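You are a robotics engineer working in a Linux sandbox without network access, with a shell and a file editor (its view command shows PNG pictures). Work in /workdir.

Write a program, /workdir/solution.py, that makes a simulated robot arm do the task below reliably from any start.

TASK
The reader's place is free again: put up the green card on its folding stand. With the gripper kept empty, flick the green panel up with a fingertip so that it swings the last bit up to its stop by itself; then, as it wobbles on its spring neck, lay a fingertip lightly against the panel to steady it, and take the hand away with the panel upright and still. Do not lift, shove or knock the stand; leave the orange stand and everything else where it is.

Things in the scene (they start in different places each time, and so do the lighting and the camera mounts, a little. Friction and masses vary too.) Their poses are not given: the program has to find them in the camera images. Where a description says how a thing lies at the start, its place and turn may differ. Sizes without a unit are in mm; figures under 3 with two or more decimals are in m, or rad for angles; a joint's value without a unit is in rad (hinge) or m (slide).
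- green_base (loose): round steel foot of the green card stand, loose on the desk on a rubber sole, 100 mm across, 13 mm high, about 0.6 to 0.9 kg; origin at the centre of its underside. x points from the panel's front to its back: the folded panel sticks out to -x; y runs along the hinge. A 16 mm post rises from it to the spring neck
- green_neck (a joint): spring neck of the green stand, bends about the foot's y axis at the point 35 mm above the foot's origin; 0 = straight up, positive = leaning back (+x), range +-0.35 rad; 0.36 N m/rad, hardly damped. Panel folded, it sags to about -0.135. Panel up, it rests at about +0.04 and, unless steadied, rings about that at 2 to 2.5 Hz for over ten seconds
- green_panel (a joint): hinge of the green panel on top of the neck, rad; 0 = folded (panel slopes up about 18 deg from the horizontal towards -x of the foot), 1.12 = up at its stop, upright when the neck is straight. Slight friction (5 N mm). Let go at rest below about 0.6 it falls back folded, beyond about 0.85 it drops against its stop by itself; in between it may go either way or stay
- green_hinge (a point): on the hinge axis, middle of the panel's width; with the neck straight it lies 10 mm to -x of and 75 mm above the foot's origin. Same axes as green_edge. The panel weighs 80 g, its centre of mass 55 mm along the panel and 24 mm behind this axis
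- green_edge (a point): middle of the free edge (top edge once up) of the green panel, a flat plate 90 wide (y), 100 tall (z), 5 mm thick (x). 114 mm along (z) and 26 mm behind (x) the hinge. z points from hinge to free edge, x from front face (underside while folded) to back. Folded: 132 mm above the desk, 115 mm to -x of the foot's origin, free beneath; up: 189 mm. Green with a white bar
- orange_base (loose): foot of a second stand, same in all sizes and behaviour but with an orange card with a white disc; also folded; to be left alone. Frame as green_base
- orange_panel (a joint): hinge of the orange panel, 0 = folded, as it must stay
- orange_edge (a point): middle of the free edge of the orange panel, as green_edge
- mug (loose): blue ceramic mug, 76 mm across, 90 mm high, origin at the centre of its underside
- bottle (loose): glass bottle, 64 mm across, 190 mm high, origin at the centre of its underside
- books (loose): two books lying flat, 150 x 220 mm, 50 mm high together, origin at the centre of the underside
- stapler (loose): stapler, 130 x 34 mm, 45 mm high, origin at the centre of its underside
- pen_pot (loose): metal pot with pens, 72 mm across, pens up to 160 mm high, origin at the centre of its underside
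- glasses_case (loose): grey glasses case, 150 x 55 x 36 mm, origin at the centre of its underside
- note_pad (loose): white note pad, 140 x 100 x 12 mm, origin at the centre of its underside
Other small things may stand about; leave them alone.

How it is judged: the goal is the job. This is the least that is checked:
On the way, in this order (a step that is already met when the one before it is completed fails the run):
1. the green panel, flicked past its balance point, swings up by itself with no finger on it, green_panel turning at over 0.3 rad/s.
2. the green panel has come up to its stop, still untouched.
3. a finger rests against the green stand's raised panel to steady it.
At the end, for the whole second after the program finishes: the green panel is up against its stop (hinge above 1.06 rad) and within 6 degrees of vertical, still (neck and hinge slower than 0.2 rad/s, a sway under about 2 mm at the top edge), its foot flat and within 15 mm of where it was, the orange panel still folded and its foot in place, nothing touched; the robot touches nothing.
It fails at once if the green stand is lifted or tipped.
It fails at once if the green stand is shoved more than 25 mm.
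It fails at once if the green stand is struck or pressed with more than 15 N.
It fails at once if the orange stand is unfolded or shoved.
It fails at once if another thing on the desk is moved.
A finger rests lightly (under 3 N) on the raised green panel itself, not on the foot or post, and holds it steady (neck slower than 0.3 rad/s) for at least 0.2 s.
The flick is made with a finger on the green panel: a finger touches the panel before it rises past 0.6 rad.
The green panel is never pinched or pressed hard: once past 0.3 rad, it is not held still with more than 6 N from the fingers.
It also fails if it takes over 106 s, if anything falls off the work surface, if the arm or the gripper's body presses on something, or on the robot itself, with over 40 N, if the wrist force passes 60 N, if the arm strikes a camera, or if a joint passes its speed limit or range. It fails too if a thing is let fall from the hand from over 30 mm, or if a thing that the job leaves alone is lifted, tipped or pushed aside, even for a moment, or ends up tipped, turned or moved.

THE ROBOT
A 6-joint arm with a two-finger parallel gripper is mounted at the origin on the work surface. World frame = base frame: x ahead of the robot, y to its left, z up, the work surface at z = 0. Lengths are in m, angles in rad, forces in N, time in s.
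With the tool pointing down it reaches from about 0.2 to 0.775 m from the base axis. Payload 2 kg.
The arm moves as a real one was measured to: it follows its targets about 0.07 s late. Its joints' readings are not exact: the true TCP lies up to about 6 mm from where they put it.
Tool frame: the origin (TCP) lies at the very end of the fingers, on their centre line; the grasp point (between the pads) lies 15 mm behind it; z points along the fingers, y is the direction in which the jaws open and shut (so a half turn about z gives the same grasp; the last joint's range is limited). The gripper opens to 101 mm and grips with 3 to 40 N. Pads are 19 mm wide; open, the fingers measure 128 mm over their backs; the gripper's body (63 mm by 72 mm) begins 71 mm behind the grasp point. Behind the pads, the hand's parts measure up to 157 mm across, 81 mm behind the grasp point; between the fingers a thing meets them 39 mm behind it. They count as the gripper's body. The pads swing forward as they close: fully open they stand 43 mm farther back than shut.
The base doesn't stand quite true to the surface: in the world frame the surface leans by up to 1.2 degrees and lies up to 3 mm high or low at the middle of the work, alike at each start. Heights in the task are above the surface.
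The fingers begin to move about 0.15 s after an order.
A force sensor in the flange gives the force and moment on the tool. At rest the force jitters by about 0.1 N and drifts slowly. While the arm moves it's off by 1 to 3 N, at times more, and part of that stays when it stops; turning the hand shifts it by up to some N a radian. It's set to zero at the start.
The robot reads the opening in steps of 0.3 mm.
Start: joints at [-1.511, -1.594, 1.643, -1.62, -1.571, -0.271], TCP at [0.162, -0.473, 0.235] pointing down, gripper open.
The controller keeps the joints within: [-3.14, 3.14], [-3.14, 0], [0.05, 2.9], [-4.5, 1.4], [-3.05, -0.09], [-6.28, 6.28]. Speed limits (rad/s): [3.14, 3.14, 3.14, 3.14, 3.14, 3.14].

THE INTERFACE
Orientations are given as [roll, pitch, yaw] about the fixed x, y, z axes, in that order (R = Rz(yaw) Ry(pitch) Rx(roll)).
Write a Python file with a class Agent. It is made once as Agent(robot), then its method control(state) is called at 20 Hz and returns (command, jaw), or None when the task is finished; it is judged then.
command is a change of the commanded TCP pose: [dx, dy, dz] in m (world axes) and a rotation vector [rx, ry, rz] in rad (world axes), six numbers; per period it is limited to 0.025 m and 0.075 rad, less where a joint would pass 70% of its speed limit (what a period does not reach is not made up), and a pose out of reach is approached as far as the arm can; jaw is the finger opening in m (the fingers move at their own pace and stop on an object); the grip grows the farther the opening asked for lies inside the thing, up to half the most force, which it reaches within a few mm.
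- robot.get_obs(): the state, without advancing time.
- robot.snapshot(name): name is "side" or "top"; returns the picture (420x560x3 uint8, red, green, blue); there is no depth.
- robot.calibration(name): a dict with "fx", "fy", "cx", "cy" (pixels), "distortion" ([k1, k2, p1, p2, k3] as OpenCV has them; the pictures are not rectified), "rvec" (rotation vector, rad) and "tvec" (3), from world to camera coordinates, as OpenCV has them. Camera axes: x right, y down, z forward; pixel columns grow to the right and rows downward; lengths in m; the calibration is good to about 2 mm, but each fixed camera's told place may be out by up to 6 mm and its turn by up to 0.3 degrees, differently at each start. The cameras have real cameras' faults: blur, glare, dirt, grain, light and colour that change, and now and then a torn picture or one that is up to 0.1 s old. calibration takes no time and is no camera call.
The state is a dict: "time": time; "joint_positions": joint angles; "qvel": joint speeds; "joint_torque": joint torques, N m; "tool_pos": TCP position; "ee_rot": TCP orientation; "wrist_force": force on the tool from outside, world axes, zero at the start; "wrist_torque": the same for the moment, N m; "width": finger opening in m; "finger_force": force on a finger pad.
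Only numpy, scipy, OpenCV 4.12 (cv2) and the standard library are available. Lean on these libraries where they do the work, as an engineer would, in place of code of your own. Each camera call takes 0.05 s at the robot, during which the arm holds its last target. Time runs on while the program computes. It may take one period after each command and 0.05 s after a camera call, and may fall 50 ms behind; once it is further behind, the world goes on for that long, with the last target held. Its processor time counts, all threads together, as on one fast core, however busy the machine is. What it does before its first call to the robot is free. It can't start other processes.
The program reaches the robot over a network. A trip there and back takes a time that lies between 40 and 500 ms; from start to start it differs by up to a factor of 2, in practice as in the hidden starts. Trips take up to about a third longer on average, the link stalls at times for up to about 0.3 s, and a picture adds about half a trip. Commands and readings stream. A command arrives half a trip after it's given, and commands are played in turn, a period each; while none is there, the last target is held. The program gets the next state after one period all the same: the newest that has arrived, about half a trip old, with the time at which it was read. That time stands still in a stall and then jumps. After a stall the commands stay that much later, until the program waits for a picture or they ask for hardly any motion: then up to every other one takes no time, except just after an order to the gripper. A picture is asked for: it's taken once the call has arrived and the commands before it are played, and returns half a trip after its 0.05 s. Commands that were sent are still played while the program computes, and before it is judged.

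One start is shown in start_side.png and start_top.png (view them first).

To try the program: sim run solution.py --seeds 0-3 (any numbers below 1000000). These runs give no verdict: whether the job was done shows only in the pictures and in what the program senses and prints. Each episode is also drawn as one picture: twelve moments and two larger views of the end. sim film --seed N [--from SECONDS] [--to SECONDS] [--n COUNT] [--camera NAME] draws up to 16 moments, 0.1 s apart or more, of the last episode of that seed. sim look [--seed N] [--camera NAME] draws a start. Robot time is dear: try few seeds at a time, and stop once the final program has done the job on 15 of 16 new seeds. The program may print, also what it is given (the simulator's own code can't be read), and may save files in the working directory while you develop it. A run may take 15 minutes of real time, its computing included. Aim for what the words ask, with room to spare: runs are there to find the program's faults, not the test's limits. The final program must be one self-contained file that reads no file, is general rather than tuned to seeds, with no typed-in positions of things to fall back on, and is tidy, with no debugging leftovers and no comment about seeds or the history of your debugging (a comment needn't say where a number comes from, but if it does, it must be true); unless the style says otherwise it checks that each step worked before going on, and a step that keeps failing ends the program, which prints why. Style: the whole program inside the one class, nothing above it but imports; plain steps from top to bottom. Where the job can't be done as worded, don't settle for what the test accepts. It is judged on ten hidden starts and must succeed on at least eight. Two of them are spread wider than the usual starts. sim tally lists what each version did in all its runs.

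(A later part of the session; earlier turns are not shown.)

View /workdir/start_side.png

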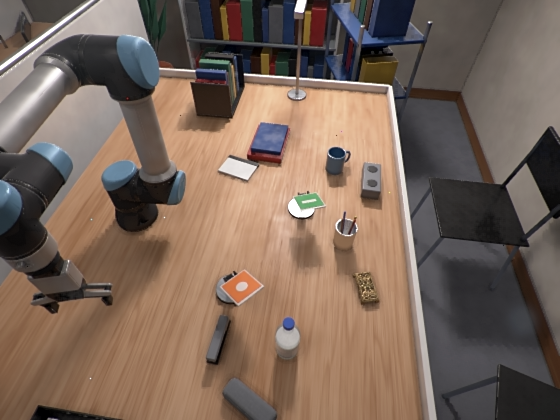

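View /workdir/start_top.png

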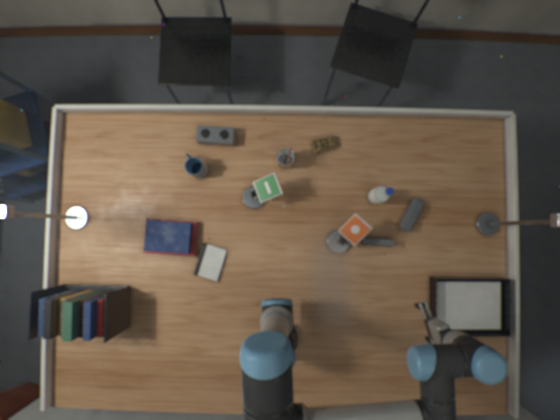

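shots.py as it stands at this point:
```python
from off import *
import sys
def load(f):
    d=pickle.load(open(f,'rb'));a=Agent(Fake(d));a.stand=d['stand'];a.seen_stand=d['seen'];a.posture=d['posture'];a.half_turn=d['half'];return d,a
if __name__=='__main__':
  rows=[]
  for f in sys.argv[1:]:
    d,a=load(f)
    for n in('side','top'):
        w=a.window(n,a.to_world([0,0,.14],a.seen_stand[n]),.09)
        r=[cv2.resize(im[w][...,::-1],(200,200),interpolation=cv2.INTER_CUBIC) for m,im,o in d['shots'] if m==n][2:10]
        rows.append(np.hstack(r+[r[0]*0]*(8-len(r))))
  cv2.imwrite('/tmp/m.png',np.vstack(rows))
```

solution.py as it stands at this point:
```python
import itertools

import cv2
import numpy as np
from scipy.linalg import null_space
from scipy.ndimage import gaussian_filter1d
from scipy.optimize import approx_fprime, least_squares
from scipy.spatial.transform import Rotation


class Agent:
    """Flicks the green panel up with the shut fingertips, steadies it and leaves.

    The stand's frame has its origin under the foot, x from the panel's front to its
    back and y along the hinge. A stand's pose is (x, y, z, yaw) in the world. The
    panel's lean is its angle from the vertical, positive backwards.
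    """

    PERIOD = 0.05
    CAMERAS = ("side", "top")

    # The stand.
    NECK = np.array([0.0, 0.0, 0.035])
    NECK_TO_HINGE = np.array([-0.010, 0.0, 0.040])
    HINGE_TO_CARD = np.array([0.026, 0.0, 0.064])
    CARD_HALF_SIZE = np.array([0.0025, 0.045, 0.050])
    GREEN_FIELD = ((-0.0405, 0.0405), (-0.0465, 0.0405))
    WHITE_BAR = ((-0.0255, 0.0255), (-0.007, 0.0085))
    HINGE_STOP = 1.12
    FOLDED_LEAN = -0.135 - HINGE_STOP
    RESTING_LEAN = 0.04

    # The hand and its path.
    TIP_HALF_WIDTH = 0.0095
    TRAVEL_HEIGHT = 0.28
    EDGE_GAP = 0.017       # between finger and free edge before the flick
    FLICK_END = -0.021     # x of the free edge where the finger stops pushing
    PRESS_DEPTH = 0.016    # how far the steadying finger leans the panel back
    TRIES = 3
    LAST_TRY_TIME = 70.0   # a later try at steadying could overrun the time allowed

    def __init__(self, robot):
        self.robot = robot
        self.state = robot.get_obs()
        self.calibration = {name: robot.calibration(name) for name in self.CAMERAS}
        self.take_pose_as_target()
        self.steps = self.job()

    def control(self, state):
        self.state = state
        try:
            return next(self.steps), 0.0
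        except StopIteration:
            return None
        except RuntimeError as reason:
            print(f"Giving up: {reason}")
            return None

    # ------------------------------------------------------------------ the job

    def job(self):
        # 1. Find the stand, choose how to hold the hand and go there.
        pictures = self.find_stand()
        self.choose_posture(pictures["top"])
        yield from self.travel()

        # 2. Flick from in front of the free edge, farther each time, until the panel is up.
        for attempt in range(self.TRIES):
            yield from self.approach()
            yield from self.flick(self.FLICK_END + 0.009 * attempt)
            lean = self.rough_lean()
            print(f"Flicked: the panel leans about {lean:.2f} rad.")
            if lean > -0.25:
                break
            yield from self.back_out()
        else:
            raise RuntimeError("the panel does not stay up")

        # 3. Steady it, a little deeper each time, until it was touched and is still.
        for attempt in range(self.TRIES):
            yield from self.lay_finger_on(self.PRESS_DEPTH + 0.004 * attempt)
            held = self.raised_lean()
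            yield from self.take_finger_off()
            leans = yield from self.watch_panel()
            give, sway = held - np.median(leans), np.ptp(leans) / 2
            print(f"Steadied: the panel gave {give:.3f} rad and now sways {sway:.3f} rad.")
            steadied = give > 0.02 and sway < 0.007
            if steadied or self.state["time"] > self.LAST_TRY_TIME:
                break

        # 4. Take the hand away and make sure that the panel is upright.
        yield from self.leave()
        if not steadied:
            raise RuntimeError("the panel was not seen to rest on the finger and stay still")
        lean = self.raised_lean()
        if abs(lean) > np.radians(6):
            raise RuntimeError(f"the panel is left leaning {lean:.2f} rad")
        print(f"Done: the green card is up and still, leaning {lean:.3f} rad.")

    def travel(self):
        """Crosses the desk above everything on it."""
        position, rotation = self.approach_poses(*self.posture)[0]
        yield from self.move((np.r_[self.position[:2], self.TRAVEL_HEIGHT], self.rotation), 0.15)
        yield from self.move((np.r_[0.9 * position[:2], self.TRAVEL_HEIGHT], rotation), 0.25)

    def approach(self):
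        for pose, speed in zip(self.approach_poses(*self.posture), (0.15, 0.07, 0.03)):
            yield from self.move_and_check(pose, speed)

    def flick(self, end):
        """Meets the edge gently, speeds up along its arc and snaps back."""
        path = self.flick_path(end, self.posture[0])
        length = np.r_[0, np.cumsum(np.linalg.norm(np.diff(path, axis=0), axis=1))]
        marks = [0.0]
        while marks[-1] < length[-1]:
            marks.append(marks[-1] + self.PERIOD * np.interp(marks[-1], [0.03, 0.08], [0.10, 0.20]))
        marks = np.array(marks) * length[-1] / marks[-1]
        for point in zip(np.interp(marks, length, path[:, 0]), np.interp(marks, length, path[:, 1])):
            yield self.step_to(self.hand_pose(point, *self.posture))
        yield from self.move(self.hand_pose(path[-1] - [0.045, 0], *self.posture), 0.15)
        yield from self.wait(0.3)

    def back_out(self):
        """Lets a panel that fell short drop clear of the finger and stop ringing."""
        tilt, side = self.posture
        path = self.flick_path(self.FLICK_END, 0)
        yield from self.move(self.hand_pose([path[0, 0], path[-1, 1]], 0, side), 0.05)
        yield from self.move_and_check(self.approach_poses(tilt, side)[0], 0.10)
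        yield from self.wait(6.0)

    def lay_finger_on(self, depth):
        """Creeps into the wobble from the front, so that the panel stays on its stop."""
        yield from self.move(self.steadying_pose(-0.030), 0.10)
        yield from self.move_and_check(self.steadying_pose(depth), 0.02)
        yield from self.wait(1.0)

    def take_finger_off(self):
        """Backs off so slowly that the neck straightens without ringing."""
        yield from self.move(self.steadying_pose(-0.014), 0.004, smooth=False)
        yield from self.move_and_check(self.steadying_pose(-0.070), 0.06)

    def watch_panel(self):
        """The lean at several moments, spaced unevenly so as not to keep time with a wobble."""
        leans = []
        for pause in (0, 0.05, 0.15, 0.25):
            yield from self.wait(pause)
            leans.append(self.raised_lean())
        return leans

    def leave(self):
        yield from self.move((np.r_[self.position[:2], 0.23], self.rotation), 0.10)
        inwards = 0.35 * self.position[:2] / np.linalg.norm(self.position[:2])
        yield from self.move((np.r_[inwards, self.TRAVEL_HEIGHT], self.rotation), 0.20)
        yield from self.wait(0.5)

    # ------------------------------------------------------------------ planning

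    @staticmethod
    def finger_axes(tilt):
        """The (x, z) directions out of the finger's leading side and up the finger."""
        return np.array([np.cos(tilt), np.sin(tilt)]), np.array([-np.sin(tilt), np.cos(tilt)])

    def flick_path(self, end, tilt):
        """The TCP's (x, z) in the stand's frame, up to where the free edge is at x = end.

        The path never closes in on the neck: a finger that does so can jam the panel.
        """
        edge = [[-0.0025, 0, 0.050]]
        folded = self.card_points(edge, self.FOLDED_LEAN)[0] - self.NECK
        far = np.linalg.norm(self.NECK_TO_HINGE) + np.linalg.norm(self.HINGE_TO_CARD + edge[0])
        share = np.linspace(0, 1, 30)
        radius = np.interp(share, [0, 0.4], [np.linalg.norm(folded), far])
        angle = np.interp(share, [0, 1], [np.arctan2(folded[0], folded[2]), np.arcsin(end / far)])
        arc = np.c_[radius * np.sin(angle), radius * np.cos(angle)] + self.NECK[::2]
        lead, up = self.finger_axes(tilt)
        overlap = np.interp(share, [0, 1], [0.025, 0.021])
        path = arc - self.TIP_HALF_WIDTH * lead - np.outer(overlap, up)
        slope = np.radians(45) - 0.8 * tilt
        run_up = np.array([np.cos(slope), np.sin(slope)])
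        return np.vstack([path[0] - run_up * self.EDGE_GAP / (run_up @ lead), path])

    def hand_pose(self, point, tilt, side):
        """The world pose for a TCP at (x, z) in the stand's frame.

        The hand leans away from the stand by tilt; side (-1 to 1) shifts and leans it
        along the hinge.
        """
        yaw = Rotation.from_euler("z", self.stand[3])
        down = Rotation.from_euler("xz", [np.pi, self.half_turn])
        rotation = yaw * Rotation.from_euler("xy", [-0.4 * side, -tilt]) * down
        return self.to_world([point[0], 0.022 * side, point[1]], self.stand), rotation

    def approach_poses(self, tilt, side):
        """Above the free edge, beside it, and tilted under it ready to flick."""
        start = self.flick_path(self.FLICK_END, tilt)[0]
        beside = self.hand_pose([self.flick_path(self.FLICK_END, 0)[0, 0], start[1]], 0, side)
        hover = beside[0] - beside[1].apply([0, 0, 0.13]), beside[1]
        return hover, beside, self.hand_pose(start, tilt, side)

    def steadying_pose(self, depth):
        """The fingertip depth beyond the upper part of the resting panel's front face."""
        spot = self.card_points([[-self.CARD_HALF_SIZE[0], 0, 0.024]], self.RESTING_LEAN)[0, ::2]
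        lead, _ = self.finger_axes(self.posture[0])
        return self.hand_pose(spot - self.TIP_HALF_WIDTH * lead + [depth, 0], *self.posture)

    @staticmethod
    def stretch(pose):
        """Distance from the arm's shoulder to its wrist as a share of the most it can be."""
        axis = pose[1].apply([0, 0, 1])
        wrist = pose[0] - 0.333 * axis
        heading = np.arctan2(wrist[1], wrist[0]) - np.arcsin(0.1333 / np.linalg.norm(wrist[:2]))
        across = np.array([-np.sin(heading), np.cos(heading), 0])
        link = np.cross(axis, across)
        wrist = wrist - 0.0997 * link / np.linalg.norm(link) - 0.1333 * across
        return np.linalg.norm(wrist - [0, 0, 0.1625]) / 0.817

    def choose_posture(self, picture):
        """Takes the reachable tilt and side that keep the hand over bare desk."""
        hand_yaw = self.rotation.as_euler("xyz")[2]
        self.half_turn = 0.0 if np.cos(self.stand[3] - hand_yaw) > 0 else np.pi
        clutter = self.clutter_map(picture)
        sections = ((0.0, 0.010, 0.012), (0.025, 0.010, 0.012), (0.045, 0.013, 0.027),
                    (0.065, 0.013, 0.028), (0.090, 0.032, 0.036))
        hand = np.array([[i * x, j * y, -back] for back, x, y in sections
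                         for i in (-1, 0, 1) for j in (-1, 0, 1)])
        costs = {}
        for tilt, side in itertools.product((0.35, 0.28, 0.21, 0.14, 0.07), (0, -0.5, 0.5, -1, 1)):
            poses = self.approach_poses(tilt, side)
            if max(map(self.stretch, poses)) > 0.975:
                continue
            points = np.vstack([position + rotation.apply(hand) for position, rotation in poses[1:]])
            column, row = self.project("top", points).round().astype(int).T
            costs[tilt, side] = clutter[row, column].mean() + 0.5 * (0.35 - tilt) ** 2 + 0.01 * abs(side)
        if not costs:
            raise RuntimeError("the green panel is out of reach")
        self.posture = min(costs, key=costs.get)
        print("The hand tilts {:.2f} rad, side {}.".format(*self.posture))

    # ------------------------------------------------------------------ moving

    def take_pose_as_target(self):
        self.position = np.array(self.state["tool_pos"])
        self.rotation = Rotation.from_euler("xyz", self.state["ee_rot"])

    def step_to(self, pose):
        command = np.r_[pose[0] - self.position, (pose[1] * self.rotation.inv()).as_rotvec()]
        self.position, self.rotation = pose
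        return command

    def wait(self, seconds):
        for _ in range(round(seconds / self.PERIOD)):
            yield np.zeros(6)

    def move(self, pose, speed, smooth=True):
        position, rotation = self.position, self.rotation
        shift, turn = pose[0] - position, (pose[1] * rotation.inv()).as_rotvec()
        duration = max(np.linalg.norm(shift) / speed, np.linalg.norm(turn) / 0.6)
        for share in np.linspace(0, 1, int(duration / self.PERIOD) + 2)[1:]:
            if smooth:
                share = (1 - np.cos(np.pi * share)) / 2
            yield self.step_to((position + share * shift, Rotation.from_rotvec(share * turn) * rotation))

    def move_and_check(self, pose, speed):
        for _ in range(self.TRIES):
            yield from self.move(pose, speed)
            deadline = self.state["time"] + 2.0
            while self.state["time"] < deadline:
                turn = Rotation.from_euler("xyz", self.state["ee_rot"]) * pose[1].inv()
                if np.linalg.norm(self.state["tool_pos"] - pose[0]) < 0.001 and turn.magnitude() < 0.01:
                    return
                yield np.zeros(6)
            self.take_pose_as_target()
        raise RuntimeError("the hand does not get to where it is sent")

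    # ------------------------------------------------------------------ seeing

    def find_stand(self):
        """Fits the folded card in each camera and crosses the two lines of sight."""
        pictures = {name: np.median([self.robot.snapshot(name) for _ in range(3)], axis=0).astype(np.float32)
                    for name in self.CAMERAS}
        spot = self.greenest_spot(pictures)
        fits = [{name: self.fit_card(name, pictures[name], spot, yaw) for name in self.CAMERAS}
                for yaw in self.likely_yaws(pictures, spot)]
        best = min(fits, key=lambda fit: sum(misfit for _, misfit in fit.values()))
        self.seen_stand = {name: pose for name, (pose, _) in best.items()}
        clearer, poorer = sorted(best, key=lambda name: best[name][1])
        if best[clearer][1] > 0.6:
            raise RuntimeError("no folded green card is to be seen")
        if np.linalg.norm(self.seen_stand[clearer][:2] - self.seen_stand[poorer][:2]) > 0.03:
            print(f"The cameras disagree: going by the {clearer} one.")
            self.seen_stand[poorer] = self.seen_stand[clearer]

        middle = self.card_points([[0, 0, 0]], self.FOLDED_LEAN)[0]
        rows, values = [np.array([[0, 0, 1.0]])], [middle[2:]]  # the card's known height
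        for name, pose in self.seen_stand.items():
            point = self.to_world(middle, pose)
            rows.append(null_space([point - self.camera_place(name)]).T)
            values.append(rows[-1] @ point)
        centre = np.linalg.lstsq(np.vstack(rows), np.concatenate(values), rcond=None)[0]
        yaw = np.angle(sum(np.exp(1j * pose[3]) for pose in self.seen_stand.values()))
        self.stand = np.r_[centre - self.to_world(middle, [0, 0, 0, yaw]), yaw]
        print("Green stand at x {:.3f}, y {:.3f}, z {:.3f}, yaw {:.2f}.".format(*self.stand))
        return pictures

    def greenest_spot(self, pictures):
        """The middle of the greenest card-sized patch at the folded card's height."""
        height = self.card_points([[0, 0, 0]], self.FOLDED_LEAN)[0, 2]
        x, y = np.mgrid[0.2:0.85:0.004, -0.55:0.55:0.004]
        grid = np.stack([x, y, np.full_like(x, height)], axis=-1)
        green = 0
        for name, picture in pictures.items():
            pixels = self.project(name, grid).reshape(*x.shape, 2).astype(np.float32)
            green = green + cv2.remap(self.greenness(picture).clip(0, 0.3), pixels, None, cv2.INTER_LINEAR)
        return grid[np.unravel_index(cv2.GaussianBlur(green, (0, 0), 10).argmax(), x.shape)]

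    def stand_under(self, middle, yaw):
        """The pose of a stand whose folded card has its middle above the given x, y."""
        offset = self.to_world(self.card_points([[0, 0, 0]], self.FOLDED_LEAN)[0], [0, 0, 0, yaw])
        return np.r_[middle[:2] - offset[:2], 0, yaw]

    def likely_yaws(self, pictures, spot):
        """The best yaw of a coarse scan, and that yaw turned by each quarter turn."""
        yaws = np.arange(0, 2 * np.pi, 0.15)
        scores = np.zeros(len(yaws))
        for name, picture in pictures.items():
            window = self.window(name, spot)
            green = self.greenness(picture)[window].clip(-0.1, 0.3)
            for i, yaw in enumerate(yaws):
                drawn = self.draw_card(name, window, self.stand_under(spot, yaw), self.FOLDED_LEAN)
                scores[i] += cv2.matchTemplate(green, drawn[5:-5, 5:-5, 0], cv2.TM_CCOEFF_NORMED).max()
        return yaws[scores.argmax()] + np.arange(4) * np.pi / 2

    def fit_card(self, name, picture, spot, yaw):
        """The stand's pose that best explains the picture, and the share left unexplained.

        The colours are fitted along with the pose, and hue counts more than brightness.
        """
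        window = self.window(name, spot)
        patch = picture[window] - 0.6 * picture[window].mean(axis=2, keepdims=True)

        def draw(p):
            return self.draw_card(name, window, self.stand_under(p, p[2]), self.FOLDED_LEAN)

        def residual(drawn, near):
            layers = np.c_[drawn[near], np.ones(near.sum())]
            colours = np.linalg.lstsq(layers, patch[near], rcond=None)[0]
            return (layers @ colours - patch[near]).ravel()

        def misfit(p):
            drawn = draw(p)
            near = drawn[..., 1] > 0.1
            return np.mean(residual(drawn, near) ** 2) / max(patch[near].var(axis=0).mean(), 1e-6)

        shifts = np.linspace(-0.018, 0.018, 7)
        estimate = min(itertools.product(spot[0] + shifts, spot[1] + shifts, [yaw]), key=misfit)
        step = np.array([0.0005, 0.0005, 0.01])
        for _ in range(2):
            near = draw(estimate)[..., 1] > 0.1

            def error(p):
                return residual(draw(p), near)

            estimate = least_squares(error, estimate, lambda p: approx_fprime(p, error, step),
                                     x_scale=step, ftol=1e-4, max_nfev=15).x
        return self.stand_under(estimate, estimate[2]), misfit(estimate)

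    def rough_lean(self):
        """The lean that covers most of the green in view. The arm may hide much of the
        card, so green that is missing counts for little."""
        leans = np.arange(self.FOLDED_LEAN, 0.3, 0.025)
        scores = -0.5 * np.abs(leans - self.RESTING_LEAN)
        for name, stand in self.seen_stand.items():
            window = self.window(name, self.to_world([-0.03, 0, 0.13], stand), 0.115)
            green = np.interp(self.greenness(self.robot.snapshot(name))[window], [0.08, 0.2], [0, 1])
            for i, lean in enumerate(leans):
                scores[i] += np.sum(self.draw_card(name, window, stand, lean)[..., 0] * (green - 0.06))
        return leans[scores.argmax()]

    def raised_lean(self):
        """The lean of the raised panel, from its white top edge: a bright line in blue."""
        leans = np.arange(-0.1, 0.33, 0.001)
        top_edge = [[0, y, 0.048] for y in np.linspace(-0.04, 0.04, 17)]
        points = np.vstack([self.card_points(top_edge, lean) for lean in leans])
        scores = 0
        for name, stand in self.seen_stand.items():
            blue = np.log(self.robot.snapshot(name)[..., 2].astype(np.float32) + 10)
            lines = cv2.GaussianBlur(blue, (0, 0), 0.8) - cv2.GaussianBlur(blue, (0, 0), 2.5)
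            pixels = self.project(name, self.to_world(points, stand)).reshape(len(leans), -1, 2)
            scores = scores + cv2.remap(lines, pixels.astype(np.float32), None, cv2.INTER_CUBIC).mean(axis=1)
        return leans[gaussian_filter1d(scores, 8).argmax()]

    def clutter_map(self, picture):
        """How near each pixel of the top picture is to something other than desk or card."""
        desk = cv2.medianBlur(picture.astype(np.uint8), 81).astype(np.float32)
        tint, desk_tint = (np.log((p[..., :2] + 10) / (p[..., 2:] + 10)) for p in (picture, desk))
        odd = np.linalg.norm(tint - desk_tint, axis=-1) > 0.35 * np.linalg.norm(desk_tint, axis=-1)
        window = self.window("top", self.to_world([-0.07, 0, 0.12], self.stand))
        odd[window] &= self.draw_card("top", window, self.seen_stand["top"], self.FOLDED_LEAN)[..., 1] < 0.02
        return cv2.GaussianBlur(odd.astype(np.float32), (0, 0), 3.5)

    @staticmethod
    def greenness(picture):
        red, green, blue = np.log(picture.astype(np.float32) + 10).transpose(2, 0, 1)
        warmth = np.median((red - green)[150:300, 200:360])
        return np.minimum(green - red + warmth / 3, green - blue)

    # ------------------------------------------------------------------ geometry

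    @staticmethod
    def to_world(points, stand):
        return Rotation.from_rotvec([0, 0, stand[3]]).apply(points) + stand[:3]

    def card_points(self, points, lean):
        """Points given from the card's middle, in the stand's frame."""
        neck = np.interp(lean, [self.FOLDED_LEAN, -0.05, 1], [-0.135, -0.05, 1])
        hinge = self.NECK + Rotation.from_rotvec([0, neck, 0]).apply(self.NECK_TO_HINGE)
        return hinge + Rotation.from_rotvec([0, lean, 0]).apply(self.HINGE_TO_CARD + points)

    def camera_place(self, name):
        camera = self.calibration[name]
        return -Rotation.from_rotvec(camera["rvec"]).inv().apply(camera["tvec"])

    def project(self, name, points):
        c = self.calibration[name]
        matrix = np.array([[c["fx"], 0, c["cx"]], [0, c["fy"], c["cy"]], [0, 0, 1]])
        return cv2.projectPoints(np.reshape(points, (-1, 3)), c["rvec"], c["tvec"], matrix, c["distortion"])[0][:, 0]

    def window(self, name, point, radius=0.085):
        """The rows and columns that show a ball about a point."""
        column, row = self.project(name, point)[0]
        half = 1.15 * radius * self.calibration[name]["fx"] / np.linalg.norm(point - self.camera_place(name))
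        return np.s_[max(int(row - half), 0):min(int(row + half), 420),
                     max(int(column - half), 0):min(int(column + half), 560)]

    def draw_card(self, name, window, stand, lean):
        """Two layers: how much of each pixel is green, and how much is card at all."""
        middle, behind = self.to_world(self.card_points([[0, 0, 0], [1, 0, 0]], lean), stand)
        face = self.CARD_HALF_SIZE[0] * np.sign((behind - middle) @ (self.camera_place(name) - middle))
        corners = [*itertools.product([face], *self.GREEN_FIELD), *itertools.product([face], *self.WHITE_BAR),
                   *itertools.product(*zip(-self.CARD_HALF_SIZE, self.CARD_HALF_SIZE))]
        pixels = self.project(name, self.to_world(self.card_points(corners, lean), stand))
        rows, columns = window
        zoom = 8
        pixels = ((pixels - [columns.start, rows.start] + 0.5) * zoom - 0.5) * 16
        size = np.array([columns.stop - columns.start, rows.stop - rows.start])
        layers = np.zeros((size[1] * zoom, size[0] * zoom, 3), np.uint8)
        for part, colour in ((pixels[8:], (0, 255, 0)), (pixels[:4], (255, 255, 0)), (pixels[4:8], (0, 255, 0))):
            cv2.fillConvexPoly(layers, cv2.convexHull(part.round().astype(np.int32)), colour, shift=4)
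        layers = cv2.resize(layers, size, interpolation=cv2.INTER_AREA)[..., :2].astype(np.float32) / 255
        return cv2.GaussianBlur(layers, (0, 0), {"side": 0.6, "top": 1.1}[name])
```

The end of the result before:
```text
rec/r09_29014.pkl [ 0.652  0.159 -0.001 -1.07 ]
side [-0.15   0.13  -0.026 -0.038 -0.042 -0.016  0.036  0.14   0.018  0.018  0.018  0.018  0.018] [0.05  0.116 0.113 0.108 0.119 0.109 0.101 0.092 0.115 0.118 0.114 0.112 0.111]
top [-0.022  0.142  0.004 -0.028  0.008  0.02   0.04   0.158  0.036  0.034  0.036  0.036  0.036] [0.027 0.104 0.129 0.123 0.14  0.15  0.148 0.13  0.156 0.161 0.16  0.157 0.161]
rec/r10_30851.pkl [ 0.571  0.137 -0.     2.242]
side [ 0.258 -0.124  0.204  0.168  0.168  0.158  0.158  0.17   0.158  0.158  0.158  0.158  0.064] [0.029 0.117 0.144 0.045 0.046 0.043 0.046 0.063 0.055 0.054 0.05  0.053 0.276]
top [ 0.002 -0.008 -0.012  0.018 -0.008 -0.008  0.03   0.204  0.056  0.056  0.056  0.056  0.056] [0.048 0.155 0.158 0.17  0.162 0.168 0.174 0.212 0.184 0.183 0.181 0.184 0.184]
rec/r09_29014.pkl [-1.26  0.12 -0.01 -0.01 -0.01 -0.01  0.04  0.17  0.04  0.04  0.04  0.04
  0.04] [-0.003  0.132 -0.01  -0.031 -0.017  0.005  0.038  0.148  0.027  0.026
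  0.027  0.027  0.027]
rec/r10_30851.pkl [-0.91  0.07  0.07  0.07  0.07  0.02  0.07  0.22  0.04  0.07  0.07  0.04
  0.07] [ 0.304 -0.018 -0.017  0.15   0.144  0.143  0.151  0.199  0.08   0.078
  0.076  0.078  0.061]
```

```bash
cd /workdir; python3 - <<'E'
s=open('solution.py').read()
def rep(a,b):
    global s
    assert s.count(a)==1,a
    s=s.replace(a,b)
def between(a,b,new):
    global s
    i=s.index(a);j=s.index(b,i);s=s[:i]+new+s[j:]
between("            held = self.raised_lean()","    def travel(self)",'''            held = self.raised_leans()
            yield from self.take_finger_off()
            free = yield from self.watch_panel()
            steadied = self.was_steadied(held, free)
            if steadied or self.state["time"] > self.LAST_TRY_TIME:
                break

        # 4. Take the hand away and make sure that the panel is still up.
        yield from self.leave()
        if not steadied:
            raise RuntimeError("the panel was not seen to rest on the finger and then stay still")
        if self.rough_lean() < self.LEAST_RAISED_LEAN:
            raise RuntimeError("the panel has fallen back")
        print("Done: the green card is up and still.")

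''')
rep("if lean > -0.25:","if lean > self.LEAST_RAISED_LEAN:")
rep("    RESTING_LEAN = 0.04\n","    RESTING_LEAN = 0.04\n    LEAST_RAISED_LEAN = -0.25\n")
between("    def watch_panel","    def leave(self)",'''    def watch_panel(self):
        """The leans at several moments, spaced unevenly so as not to keep time with a wobble."""
        leans = []
        for pause in (0, 0.05, 0.15, 0.25):
            yield from self.wait(pause)
            leans.append(self.raised_leans())
        return np.array(leans)

    def was_steadied(self, held, free):
        """Whether the panel gave way to the finger and is now upright and still.

        Only a camera that finds the top edge near its resting place has a clear view.
        """
        rest = np.median(free, axis=0)
        clear = np.abs(rest - self.RESTING_LEAN) < 0.045
        if not clear.any():
            print("Steadying: the panel is not seen at rest.")
            return False
        give = (held - rest)[clear].max()
        sway = np.ptp(free, axis=0)[clear].max() / 2
        print(f"Steadying: the panel gave {give:.3f} rad, rests at {rest[clear].mean():.3f}, sways {sway:.3f}.")
        return give > 0.02 and sway < 0.009

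''')
between("    def raised_lean(self)","    def clutter_map",'''    def raised_leans(self):
        """The raised panel's lean in each camera, from its white top edge: a line bright in blue."""
        leans = np.arange(-0.1, 0.33, 0.001)
        top_edge = [[0, y, 0.048] for y in np.linspace(-0.04, 0.04, 17)]
        points = np.vstack([self.card_points(top_edge, lean) for lean in leans])
        found = []
        for name, stand in self.seen_stand.items():
            blue = np.log(self.robot.snapshot(name)[..., 2].astype(np.float32) + 10)
            lines = cv2.GaussianBlur(blue, (0, 0), 0.8) - cv2.GaussianBlur(blue, (0, 0), 2.5)
            pixels = self.project(name, self.to_world(points, stand)).reshape(len(leans), -1, 2)
            scores = cv2.remap(lines, pixels.astype(np.float32), None, cv2.INTER_CUBIC).mean(axis=1)
            found.append(leans[gaussian_filter1d(scores, 8).argmax()])
        return np.array(found)

''')
open('solution.py','w').write(s)
E
python3 - <<'E'
from shots import *
for f in sorted(glob.glob('rec/*')):
    d,a=load(f);sh=d['shots'][6:];o=[]
    for i in range(0,len(sh),2):
        a.robot=Fake({'img':{n:[im] for n,im,_ in sh[i:i+2]}});o.append(a.raised_leans())
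    o=np.array(o)
    if len(o)>7:print(f,a.was_steadied(o[2],o[3:7]))
    if len(o)>=7:print(f,a.was_steadied(o[-6],o[-5:-1]))
E
cat solution.py; sim run solution.py --seeds 1000-1003
```

```text
Steadying: the panel gave 0.080 rad, rests at 0.050, sways 0.002.
rec/r00_14754.pkl True
Steadying: the panel gave 0.201 rad, rests at 0.046, sways 0.002.
rec/r01_14755.pkl True
Steadying: the panel gave 0.121 rad, rests at 0.040, sways 0.001.
rec/r03_18651.pkl True
Steadying: the panel gave 0.109 rad, rests at 0.053, sways 0.001.
rec/r04_21396.pkl True
Steadying: the panel gave 0.131 rad, rests at 0.053, sways 0.007.
rec/r05_22946.pkl True
Steadying: the panel gave 0.120 rad, rests at 0.047, sways 0.002.
rec/r06_24510.pkl True
Steadying: the panel gave -0.012 rad, rests at 0.015, sways 0.035.
rec/r09_29014.pkl False
Steadying: the panel gave 0.123 rad, rests at 0.026, sways 0.001.
rec/r09_29014.pkl True
Steadying: the panel gave -0.018 rad, rests at 0.006, sways 0.019.
rec/r10_30851.pkl False
Steadying: the panel gave 0.148 rad, rests at 0.056, sways 0.001.
rec/r10_30851.pkl True
import itertools

import cv2
import numpy as np
from scipy.linalg import null_space
from scipy.ndimage import gaussian_filter1d
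from scipy.optimize import approx_fprime, least_squares
from scipy.spatial.transform import Rotation


class Agent:
    """Flicks the green panel up with the shut fingertips, steadies it and leaves.

    The stand's frame has its origin under the foot, x from the panel's front to its
    back and y along the hinge. A stand's pose is (x, y, z, yaw) in the world. The
    panel's lean is its angle from the vertical, positive backwards.
    """

    PERIOD = 0.05
    CAMERAS = ("side", "top")

    # The stand.
    NECK = np.array([0.0, 0.0, 0.035])
    NECK_TO_HINGE = np.array([-0.010, 0.0, 0.040])
    HINGE_TO_CARD = np.array([0.026, 0.0, 0.064])
    CARD_HALF_SIZE = np.array([0.0025, 0.045, 0.050])
    GREEN_FIELD = ((-0.0405, 0.0405), (-0.0465, 0.0405))
    WHITE_BAR = ((-0.0255, 0.0255), (-0.007, 0.0085))
    HINGE_STOP = 1.12
    FOLDED_LEAN = -0.135 - HINGE_STOP
    RESTING_LEAN = 0.04
    LEAST_RAISED_LEAN = -0.25

    # The hand and its path.
    TIP_HALF_WIDTH = 0.0095
    TRAVEL_HEIGHT = 0.28
    EDGE_GAP = 0.017       # between finger and free edge before the flick
    FLICK_END = -0.021     # x of the free edge where the finger stops pushing
    PRESS_DEPTH = 0.016    # how far the steadying finger leans the panel back
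    TRIES = 3
    LAST_TRY_TIME = 70.0   # a later try at steadying could overrun the time allowed

    def __init__(self, robot):
        self.robot = robot
        self.state = robot.get_obs()
        self.calibration = {name: robot.calibration(name) for name in self.CAMERAS}
        self.take_pose_as_target()
        self.steps = self.job()

    def control(self, state):
        self.state = state
        try:
            return next(self.steps), 0.0
        except StopIteration:
            return None
        except RuntimeError as reason:
            print(f"Giving up: {reason}")
            return None

    # ------------------------------------------------------------------ the job

    def job(self):
        # 1. Find the stand, choose how to hold the hand and go there.
        pictures = self.find_stand()
        self.choose_posture(pictures["top"])
        yield from self.travel()

        # 2. Flick from in front of the free edge, farther each time, until the panel is up.
        for attempt in range(self.TRIES):
            yield from self.approach()
            yield from self.flick(self.FLICK_END + 0.009 * attempt)
            lean = self.rough_lean()
            print(f"Flicked: the panel leans about {lean:.2f} rad.")
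            if lean > self.LEAST_RAISED_LEAN:
                break
            yield from self.back_out()
        else:
            raise RuntimeError("the panel does not stay up")

        # 3. Steady it, a little deeper each time, until it was touched and is still.
        for attempt in range(self.TRIES):
            yield from self.lay_finger_on(self.PRESS_DEPTH + 0.004 * attempt)
            held = self.raised_leans()
            yield from self.take_finger_off()
            free = yield from self.watch_panel()
            steadied = self.was_steadied(held, free)
            if steadied or self.state["time"] > self.LAST_TRY_TIME:
                break

        # 4. Take the hand away and make sure that the panel is still up.
        yield from self.leave()
        if not steadied:
            raise RuntimeError("the panel was not seen to rest on the finger and then stay still")
        if self.rough_lean() < self.LEAST_RAISED_LEAN:
            raise RuntimeError("the panel has fallen back")
        print("Done: the green card is up and still.")

    def travel(self):
        """Crosses the desk above everything on it."""
        position, rotation = self.approach_poses(*self.posture)[0]
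        yield from self.move((np.r_[self.position[:2], self.TRAVEL_HEIGHT], self.rotation), 0.15)
        yield from self.move((np.r_[0.9 * position[:2], self.TRAVEL_HEIGHT], rotation), 0.25)

    def approach(self):
        for pose, speed in zip(self.approach_poses(*self.posture), (0.15, 0.07, 0.03)):
            yield from self.move_and_check(pose, speed)

    def flick(self, end):
        """Meets the edge gently, speeds up along its arc and snaps back."""
        path = self.flick_path(end, self.posture[0])
        length = np.r_[0, np.cumsum(np.linalg.norm(np.diff(path, axis=0), axis=1))]
        marks = [0.0]
        while marks[-1] < length[-1]:
            marks.append(marks[-1] + self.PERIOD * np.interp(marks[-1], [0.03, 0.08], [0.10, 0.20]))
        marks = np.array(marks) * length[-1] / marks[-1]
        for point in zip(np.interp(marks, length, path[:, 0]), np.interp(marks, length, path[:, 1])):
            yield self.step_to(self.hand_pose(point, *self.posture))
        yield from self.move(self.hand_pose(path[-1] - [0.045, 0], *self.posture), 0.15)
        yield from self.wait(0.3)

    def back_out(self):
        """Lets a panel that fell short drop clear of the finger and stop ringing."""
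        tilt, side = self.posture
        path = self.flick_path(self.FLICK_END, 0)
        yield from self.move(self.hand_pose([path[0, 0], path[-1, 1]], 0, side), 0.05)
        yield from self.move_and_check(self.approach_poses(tilt, side)[0], 0.10)
        yield from self.wait(6.0)

    def lay_finger_on(self, depth):
        """Creeps into the wobble from the front, so that the panel stays on its stop."""
        yield from self.move(self.steadying_pose(-0.030), 0.10)
        yield from self.move_and_check(self.steadying_pose(depth), 0.02)
        yield from self.wait(1.0)

    def take_finger_off(self):
        """Backs off so slowly that the neck straightens without ringing."""
        yield from self.move(self.steadying_pose(-0.014), 0.004, smooth=False)
        yield from self.move_and_check(self.steadying_pose(-0.070), 0.06)

    def watch_panel(self):
        """The leans at several moments, spaced unevenly so as not to keep time with a wobble."""
        leans = []
        for pause in (0, 0.05, 0.15, 0.25):
            yield from self.wait(pause)
            leans.append(self.raised_leans())
        return np.array(leans)

    def was_steadied(self, held, free):
        """Whether the panel gave way to the finger and is now upright and still.

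        Only a camera that finds the top edge near its resting place has a clear view.
        """
        rest = np.median(free, axis=0)
        clear = np.abs(rest - self.RESTING_LEAN) < 0.045
        if not clear.any():
            print("Steadying: the panel is not seen at rest.")
            return False
        give = (held - rest)[clear].max()
        sway = np.ptp(free, axis=0)[clear].max() / 2
        print(f"Steadying: the panel gave {give:.3f} rad, rests at {rest[clear].mean():.3f}, sways {sway:.3f}.")
        return give > 0.02 and sway < 0.009

    def leave(self):
        yield from self.move((np.r_[self.position[:2], 0.23], self.rotation), 0.10)
        inwards = 0.35 * self.position[:2] / np.linalg.norm(self.position[:2])
        yield from self.move((np.r_[inwards, self.TRAVEL_HEIGHT], self.rotation), 0.20)
        yield from self.wait(0.5)

    # ------------------------------------------------------------------ planning

    @staticmethod
    def finger_axes(tilt):
        """The (x, z) directions out of the finger's leading side and up the finger."""
        return np.array([np.cos(tilt), np.sin(tilt)]), np.array([-np.sin(tilt), np.cos(tilt)])

    def flick_path(self, end, tilt):
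        """The TCP's (x, z) in the stand's frame, up to where the free edge is at x = end.

        The path never closes in on the neck: a finger that does so can jam the panel.
        """
        edge = [[-0.0025, 0, 0.050]]
        folded = self.card_points(edge, self.FOLDED_LEAN)[0] - self.NECK
        far = np.linalg.norm(self.NECK_TO_HINGE) + np.linalg.norm(self.HINGE_TO_CARD + edge[0])
        share = np.linspace(0, 1, 30)
        radius = np.interp(share, [0, 0.4], [np.linalg.norm(folded), far])
        angle = np.interp(share, [0, 1], [np.arctan2(folded[0], folded[2]), np.arcsin(end / far)])
        arc = np.c_[radius * np.sin(angle), radius * np.cos(angle)] + self.NECK[::2]
        lead, up = self.finger_axes(tilt)
        overlap = np.interp(share, [0, 1], [0.025, 0.021])
        path = arc - self.TIP_HALF_WIDTH * lead - np.outer(overlap, up)
        slope = np.radians(45) - 0.8 * tilt
        run_up = np.array([np.cos(slope), np.sin(slope)])
        return np.vstack([path[0] - run_up * self.EDGE_GAP / (run_up @ lead), path])

    def hand_pose(self, point, tilt, side):
        """The world pose for a TCP at (x, z) in the stand's frame.

        The hand leans away from the stand by tilt; side (-1 to 1) shifts and leans it
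        along the hinge.
        """
        yaw = Rotation.from_euler("z", self.stand[3])
        down = Rotation.from_euler("xz", [np.pi, self.half_turn])
        rotation = yaw * Rotation.from_euler("xy", [-0.4 * side, -tilt]) * down
        return self.to_world([point[0], 0.022 * side, point[1]], self.stand), rotation

    def approach_poses(self, tilt, side):
        """Above the free edge, beside it, and tilted under it ready to flick."""
        start = self.flick_path(self.FLICK_END, tilt)[0]
        beside = self.hand_pose([self.flick_path(self.FLICK_END, 0)[0, 0], start[1]], 0, side)
        hover = beside[0] - beside[1].apply([0, 0, 0.13]), beside[1]
        return hover, beside, self.hand_pose(start, tilt, side)

    def steadying_pose(self, depth):
        """The fingertip depth beyond the upper part of the resting panel's front face."""
        spot = self.card_points([[-self.CARD_HALF_SIZE[0], 0, 0.024]], self.RESTING_LEAN)[0, ::2]
        lead, _ = self.finger_axes(self.posture[0])
        return self.hand_pose(spot - self.TIP_HALF_WIDTH * lead + [depth, 0], *self.posture)

    @staticmethod
    def stretch(pose):
        """Distance from the arm's shoulder to its wrist as a share of the most it can be."""
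        axis = pose[1].apply([0, 0, 1])
        wrist = pose[0] - 0.333 * axis
        heading = np.arctan2(wrist[1], wrist[0]) - np.arcsin(0.1333 / np.linalg.norm(wrist[:2]))
        across = np.array([-np.sin(heading), np.cos(heading), 0])
        link = np.cross(axis, across)
        wrist = wrist - 0.0997 * link / np.linalg.norm(link) - 0.1333 * across
        return np.linalg.norm(wrist - [0, 0, 0.1625]) / 0.817

    def choose_posture(self, picture):
        """Takes the reachable tilt and side that keep the hand over bare desk."""
        hand_yaw = self.rotation.as_euler("xyz")[2]
        self.half_turn = 0.0 if np.cos(self.stand[3] - hand_yaw) > 0 else np.pi
        clutter = self.clutter_map(picture)
        sections = ((0.0, 0.010, 0.012), (0.025, 0.010, 0.012), (0.045, 0.013, 0.027),
                    (0.065, 0.013, 0.028), (0.090, 0.032, 0.036))
        hand = np.array([[i * x, j * y, -back] for back, x, y in sections
                         for i in (-1, 0, 1) for j in (-1, 0, 1)])
        costs = {}
        for tilt, side in itertools.product((0.35, 0.28, 0.21, 0.14, 0.07), (0, -0.5, 0.5, -1, 1)):
            poses = self.approach_poses(tilt, side)
            if max(map(self.stretch, poses)) > 0.975:
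                continue
            points = np.vstack([position + rotation.apply(hand) for position, rotation in poses[1:]])
            column, row = self.project("top", points).round().astype(int).T
            costs[tilt, side] = clutter[row, column].mean() + 0.5 * (0.35 - tilt) ** 2 + 0.01 * abs(side)
        if not costs:
            raise RuntimeError("the green panel is out of reach")
        self.posture = min(costs, key=costs.get)
        print("The hand tilts {:.2f} rad, side {}.".format(*self.posture))

    # ------------------------------------------------------------------ moving

    def take_pose_as_target(self):
        self.position = np.array(self.state["tool_pos"])
        self.rotation = Rotation.from_euler("xyz", self.state["ee_rot"])

    def step_to(self, pose):
        command = np.r_[pose[0] - self.position, (pose[1] * self.rotation.inv()).as_rotvec()]
        self.position, self.rotation = pose
        return command

    def wait(self, seconds):
        for _ in range(round(seconds / self.PERIOD)):
            yield np.zeros(6)

    def move(self, pose, speed, smooth=True):
        position, rotation = self.position, self.rotation
        shift, turn = pose[0] - position, (pose[1] * rotation.inv()).as_rotvec()
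        duration = max(np.linalg.norm(shift) / speed, np.linalg.norm(turn) / 0.6)
        for share in np.linspace(0, 1, int(duration / self.PERIOD) + 2)[1:]:
            if smooth:
                share = (1 - np.cos(np.pi * share)) / 2
            yield self.step_to((position + share * shift, Rotation.from_rotvec(share * turn) * rotation))

    def move_and_check(self, pose, speed):
        for _ in range(self.TRIES):
            yield from self.move(pose, speed)
            deadline = self.state["time"] + 2.0
            while self.state["time"] < deadline:
                turn = Rotation.from_euler("xyz", self.state["ee_rot"]) * pose[1].inv()
                if np.linalg.norm(self.state["tool_pos"] - pose[0]) < 0.001 and turn.magnitude() < 0.01:
                    return
                yield np.zeros(6)
            self.take_pose_as_target()
        raise RuntimeError("the hand does not get to where it is sent")

    # ------------------------------------------------------------------ seeing

    def find_stand(self):
        """Fits the folded card in each camera and crosses the two lines of sight."""
        pictures = {name: np.median([self.robot.snapshot(name) for _ in range(3)], axis=0).astype(np.float32)
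                    for name in self.CAMERAS}
        spot = self.greenest_spot(pictures)
        fits = [{name: self.fit_card(name, pictures[name], spot, yaw) for name in self.CAMERAS}
                for yaw in self.likely_yaws(pictures, spot)]
        best = min(fits, key=lambda fit: sum(misfit for _, misfit in fit.values()))
        self.seen_stand = {name: pose for name, (pose, _) in best.items()}
        clearer, poorer = sorted(best, key=lambda name: best[name][1])
        if best[clearer][1] > 0.6:
            raise RuntimeError("no folded green card is to be seen")
        if np.linalg.norm(self.seen_stand[clearer][:2] - self.seen_stand[poorer][:2]) > 0.03:
            print(f"The cameras disagree: going by the {clearer} one.")
            self.seen_stand[poorer] = self.seen_stand[clearer]

        middle = self.card_points([[0, 0, 0]], self.FOLDED_LEAN)[0]
        rows, values = [np.array([[0, 0, 1.0]])], [middle[2:]]  # the card's known height
        for name, pose in self.seen_stand.items():
            point = self.to_world(middle, pose)
            rows.append(null_space([point - self.camera_place(name)]).T)
            values.append(rows[-1] @ point)
        centre = np.linalg.lstsq(np.vstack(rows), np.concatenate(values), rcond=None)[0]
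        yaw = np.angle(sum(np.exp(1j * pose[3]) for pose in self.seen_stand.values()))
        self.stand = np.r_[centre - self.to_world(middle, [0, 0, 0, yaw]), yaw]
        print("Green stand at x {:.3f}, y {:.3f}, z {:.3f}, yaw {:.2f}.".format(*self.stand))
        return pictures

    def greenest_spot(self, pictures):
        """The middle of the greenest card-sized patch at the folded card's height."""
        height = self.card_points([[0, 0, 0]], self.FOLDED_LEAN)[0, 2]
        x, y = np.mgrid[0.2:0.85:0.004, -0.55:0.55:0.004]
        grid = np.stack([x, y, np.full_like(x, height)], axis=-1)
        green = 0
        for name, picture in pictures.items():
            pixels = self.project(name, grid).reshape(*x.shape, 2).astype(np.float32)
            green = green + cv2.remap(self.greenness(picture).clip(0, 0.3), pixels, None, cv2.INTER_LINEAR)
        return grid[np.unravel_index(cv2.GaussianBlur(green, (0, 0), 10).argmax(), x.shape)]

    def stand_under(self, middle, yaw):
        """The pose of a stand whose folded card has its middle above the given x, y."""
        offset = self.to_world(self.card_points([[0, 0, 0]], self.FOLDED_LEAN)[0], [0, 0, 0, yaw])
        return np.r_[middle[:2] - offset[:2], 0, yaw]

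    def likely_yaws(self, pictures, spot):
        """The best yaw of a coarse scan, and that yaw turned by each quarter turn."""
        yaws = np.arange(0, 2 * np.pi, 0.15)
        scores = np.zeros(len(yaws))
        for name, picture in pictures.items():
            window = self.window(name, spot)
            green = self.greenness(picture)[window].clip(-0.1, 0.3)
            for i, yaw in enumerate(yaws):
                drawn = self.draw_card(name, window, self.stand_under(spot, yaw), self.FOLDED_LEAN)
                scores[i] += cv2.matchTemplate(green, drawn[5:-5, 5:-5, 0], cv2.TM_CCOEFF_NORMED).max()
        return yaws[scores.argmax()] + np.arange(4) * np.pi / 2

    def fit_card(self, name, picture, spot, yaw):
        """The stand's pose that best explains the picture, and the share left unexplained.

        The colours are fitted along with the pose, and hue counts more than brightness.
        """
        window = self.window(name, spot)
        patch = picture[window] - 0.6 * picture[window].mean(axis=2, keepdims=True)

        def draw(p):
            return self.draw_card(name, window, self.stand_under(p, p[2]), self.FOLDED_LEAN)

        def residual(drawn, near):
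            layers = np.c_[drawn[near], np.ones(near.sum())]
            colours = np.linalg.lstsq(layers, patch[near], rcond=None)[0]
            return (layers @ colours - patch[near]).ravel()

        def misfit(p):
            drawn = draw(p)
            near = drawn[..., 1] > 0.1
            return np.mean(residual(drawn, near) ** 2) / max(patch[near].var(axis=0).mean(), 1e-6)

        shifts = np.linspace(-0.018, 0.018, 7)
        estimate = min(itertools.product(spot[0] + shifts, spot[1] + shifts, [yaw]), key=misfit)
        step = np.array([0.0005, 0.0005, 0.01])
        for _ in range(2):
            near = draw(estimate)[..., 1] > 0.1

            def error(p):
                return residual(draw(p), near)

            estimate = least_squares(error, estimate, lambda p: approx_fprime(p, error, step),
                                     x_scale=step, ftol=1e-4, max_nfev=15).x
        return self.stand_under(estimate, estimate[2]), misfit(estimate)

    def rough_lean(self):
        """The lean that covers most of the green in view. The arm may hide much of the
        card, so green that is missing counts for little."""
        leans = np.arange(self.FOLDED_LEAN, 0.3, 0.025)
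        scores = -0.5 * np.abs(leans - self.RESTING_LEAN)
        for name, stand in self.seen_stand.items():
            window = self.window(name, self.to_world([-0.03, 0, 0.13], stand), 0.115)
            green = np.interp(self.greenness(self.robot.snapshot(name))[window], [0.08, 0.2], [0, 1])
            for i, lean in enumerate(leans):
                scores[i] += np.sum(self.draw_card(name, window, stand, lean)[..., 0] * (green - 0.06))
        return leans[scores.argmax()]

    def raised_leans(self):
        """The raised panel's lean in each camera, from its white top edge: a line bright in blue."""
        leans = np.arange(-0.1, 0.33, 0.001)
        top_edge = [[0, y, 0.048] for y in np.linspace(-0.04, 0.04, 17)]
        points = np.vstack([self.card_points(top_edge, lean) for lean in leans])
        found = []
        for name, stand in self.seen_stand.items():
            blue = np.log(self.robot.snapshot(name)[..., 2].astype(np.float32) + 10)
            lines = cv2.GaussianBlur(blue, (0, 0), 0.8) - cv2.GaussianBlur(blue, (0, 0), 2.5)
            pixels = self.project(name, self.to_world(points, stand)).reshape(len(leans), -1, 2)
            scores = cv2.remap(lines, pixels.astype(np.float32), None, cv2.INTER_CUBIC).mean(axis=1)
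            found.append(leans[gaussian_filter1d(scores, 8).argmax()])
        return np.array(found)

    def clutter_map(self, picture):
        """How near each pixel of the top picture is to something other than desk or card."""
        desk = cv2.medianBlur(picture.astype(np.uint8), 81).astype(np.float32)
        tint, desk_tint = (np.log((p[..., :2] + 10) / (p[..., 2:] + 10)) for p in (picture, desk))
        odd = np.linalg.norm(tint - desk_tint, axis=-1) > 0.35 * np.linalg.norm(desk_tint, axis=-1)
        window = self.window("top", self.to_world([-0.07, 0, 0.12], self.stand))
        odd[window] &= self.draw_card("top", window, self.seen_stand["top"], self.FOLDED_LEAN)[..., 1] < 0.02
        return cv2.GaussianBlur(odd.astype(np.float32), (0, 0), 3.5)

    @staticmethod
    def greenness(picture):
        red, green, blue = np.log(picture.astype(np.float32) + 10).transpose(2, 0, 1)
        warmth = np.median((red - green)[150:300, 200:360])
        return np.minimum(green - red + warmth / 3, green - blue)

    # ------------------------------------------------------------------ geometry

    @staticmethod
    def to_world(points, stand):
        return Rotation.from_rotvec([0, 0, stand[3]]).apply(points) + stand[:3]

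    def card_points(self, points, lean):
        """Points given from the card's middle, in the stand's frame."""
        neck = np.interp(lean, [self.FOLDED_LEAN, -0.05, 1], [-0.135, -0.05, 1])
        hinge = self.NECK + Rotation.from_rotvec([0, neck, 0]).apply(self.NECK_TO_HINGE)
        return hinge + Rotation.from_rotvec([0, lean, 0]).apply(self.HINGE_TO_CARD + points)

    def camera_place(self, name):
        camera = self.calibration[name]
        return -Rotation.from_rotvec(camera["rvec"]).inv().apply(camera["tvec"])

    def project(self, name, points):
        c = self.calibration[name]
        matrix = np.array([[c["fx"], 0, c["cx"]], [0, c["fy"], c["cy"]], [0, 0, 1]])
        return cv2.projectPoints(np.reshape(points, (-1, 3)), c["rvec"], c["tvec"], matrix, c["distortion"])[0][:, 0]

    def window(self, name, point, radius=0.085):
        """The rows and columns that show a ball about a point."""
        column, row = self.project(name, point)[0]
        half = 1.15 * radius * self.calibration[name]["fx"] / np.linalg.norm(point - self.camera_place(name))
        return np.s_[max(int(row - half), 0):min(int(row + half), 420),
                     max(int(column - half), 0):min(int(column + half), 560)]

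    def draw_card(self, name, window, stand, lean):
        """Two layers: how much of each pixel is green, and how much is card at all."""
        middle, behind = self.to_world(self.card_points([[0, 0, 0], [1, 0, 0]], lean), stand)
        face = self.CARD_HALF_SIZE[0] * np.sign((behind - middle) @ (self.camera_place(name) - middle))
        corners = [*itertools.product([face], *self.GREEN_FIELD), *itertools.product([face], *self.WHITE_BAR),
                   *itertools.product(*zip(-self.CARD_HALF_SIZE, self.CARD_HALF_SIZE))]
        pixels = self.project(name, self.to_world(self.card_points(corners, lean), stand))
        rows, columns = window
        zoom = 8
        pixels = ((pixels - [columns.start, rows.start] + 0.5) * zoom - 0.5) * 16
        size = np.array([columns.stop - columns.start, rows.stop - rows.start])
        layers = np.zeros((size[1] * zoom, size[0] * zoom, 3), np.uint8)
        for part, colour in ((pixels[8:], (0, 255, 0)), (pixels[:4], (255, 255, 0)), (pixels[4:8], (0, 255, 0))):
            cv2.fillConvexPoly(layers, cv2.convexHull(part.round().astype(np.int32)), colour, shift=4)
        layers = cv2.resize(layers, size, interpolation=cv2.INTER_AREA)[..., :2].astype(np.float32) / 255
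        return cv2.GaussianBlur(layers, (0, 0), {"side": 0.6, "top": 1.1}[name])
seed 1000: ran (38.72 s, 0.65 s of it while the program computed)
  peaks (forces smoothed over 0.04 s; joint_speed as a share of its limit): {'wrist_N': 3.33, 'joint_speed': 0.48}
  printed:
    Green stand at x 0.593, y -0.228, z -0.000, yaw 0.41.
    The hand tilts 0.35 rad, side 1.
    Flicked: the panel leans about 0.14 rad.
    Steadying: the panel gave 0.143 rad, rests at 0.052, sways 0.002.
    Done: the green card is up and still.
seed 1001: ran (41.13 s, 0.6 s of it while the program computed)
  peaks (forces smoothed over 0.04 s; joint_speed as a share of its limit): {'wrist_N': 3.59, 'joint_speed': 0.52}
  printed:
    Green stand at x 0.448, y 0.085, z 0.002, yaw -2.23.
    The hand tilts 0.35 rad, side 0.
    Flicked: the panel leans about 0.04 rad.
    Steadying: the panel gave 0.108 rad, rests at 0.034, sways 0.001.
    Done: the green card is up and still.
seed 1002: ran (34.08 s, 0.7 s of it while the program computed)
  peaks (forces smoothed over 0.04 s; joint_speed as a share of its limit): {'wrist_N': 2.97, 'joint_speed': 0.38}
  printed:
    Green stand at x 0.451, y -0.251, z 0.000, yaw 0.55.
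    The hand tilts 0.35 rad, side 0.
    Flicked: the panel leans about 0.14 rad.
    Steadying: the panel gave 0.122 rad, rests at 0.052, sways 0.001.
    Done: the green card is up and still.
seed 1003: ran (36.68 s, 0.54 s of it while the program computed)
  peaks (forces smoothed over 0.04 s; joint_speed as a share of its limit): {'wrist_N': 3.07, 'joint_speed': 0.48}
  printed:
    Green stand at x 0.553, y 0.274, z 0.001, yaw 3.00.
    The hand tilts 0.35 rad, side 0.
    Flicked: the panel leans about 0.14 rad.
    Steadying: the panel gave 0.115 rad, rests at 0.060, sways 0.002.
    Done: the green card is up and still.
seed 1000 drawn, picture: /workdir/pics/film_18_1000.png
seed 1001 drawn, picture: /workdir/pics/film_18_1001.png
seed 1002 drawn, picture: /workdir/pics/film_18_1002.png
seed 1003 drawn, picture: /workdir/pics/film_18_1003.png
4 run
```

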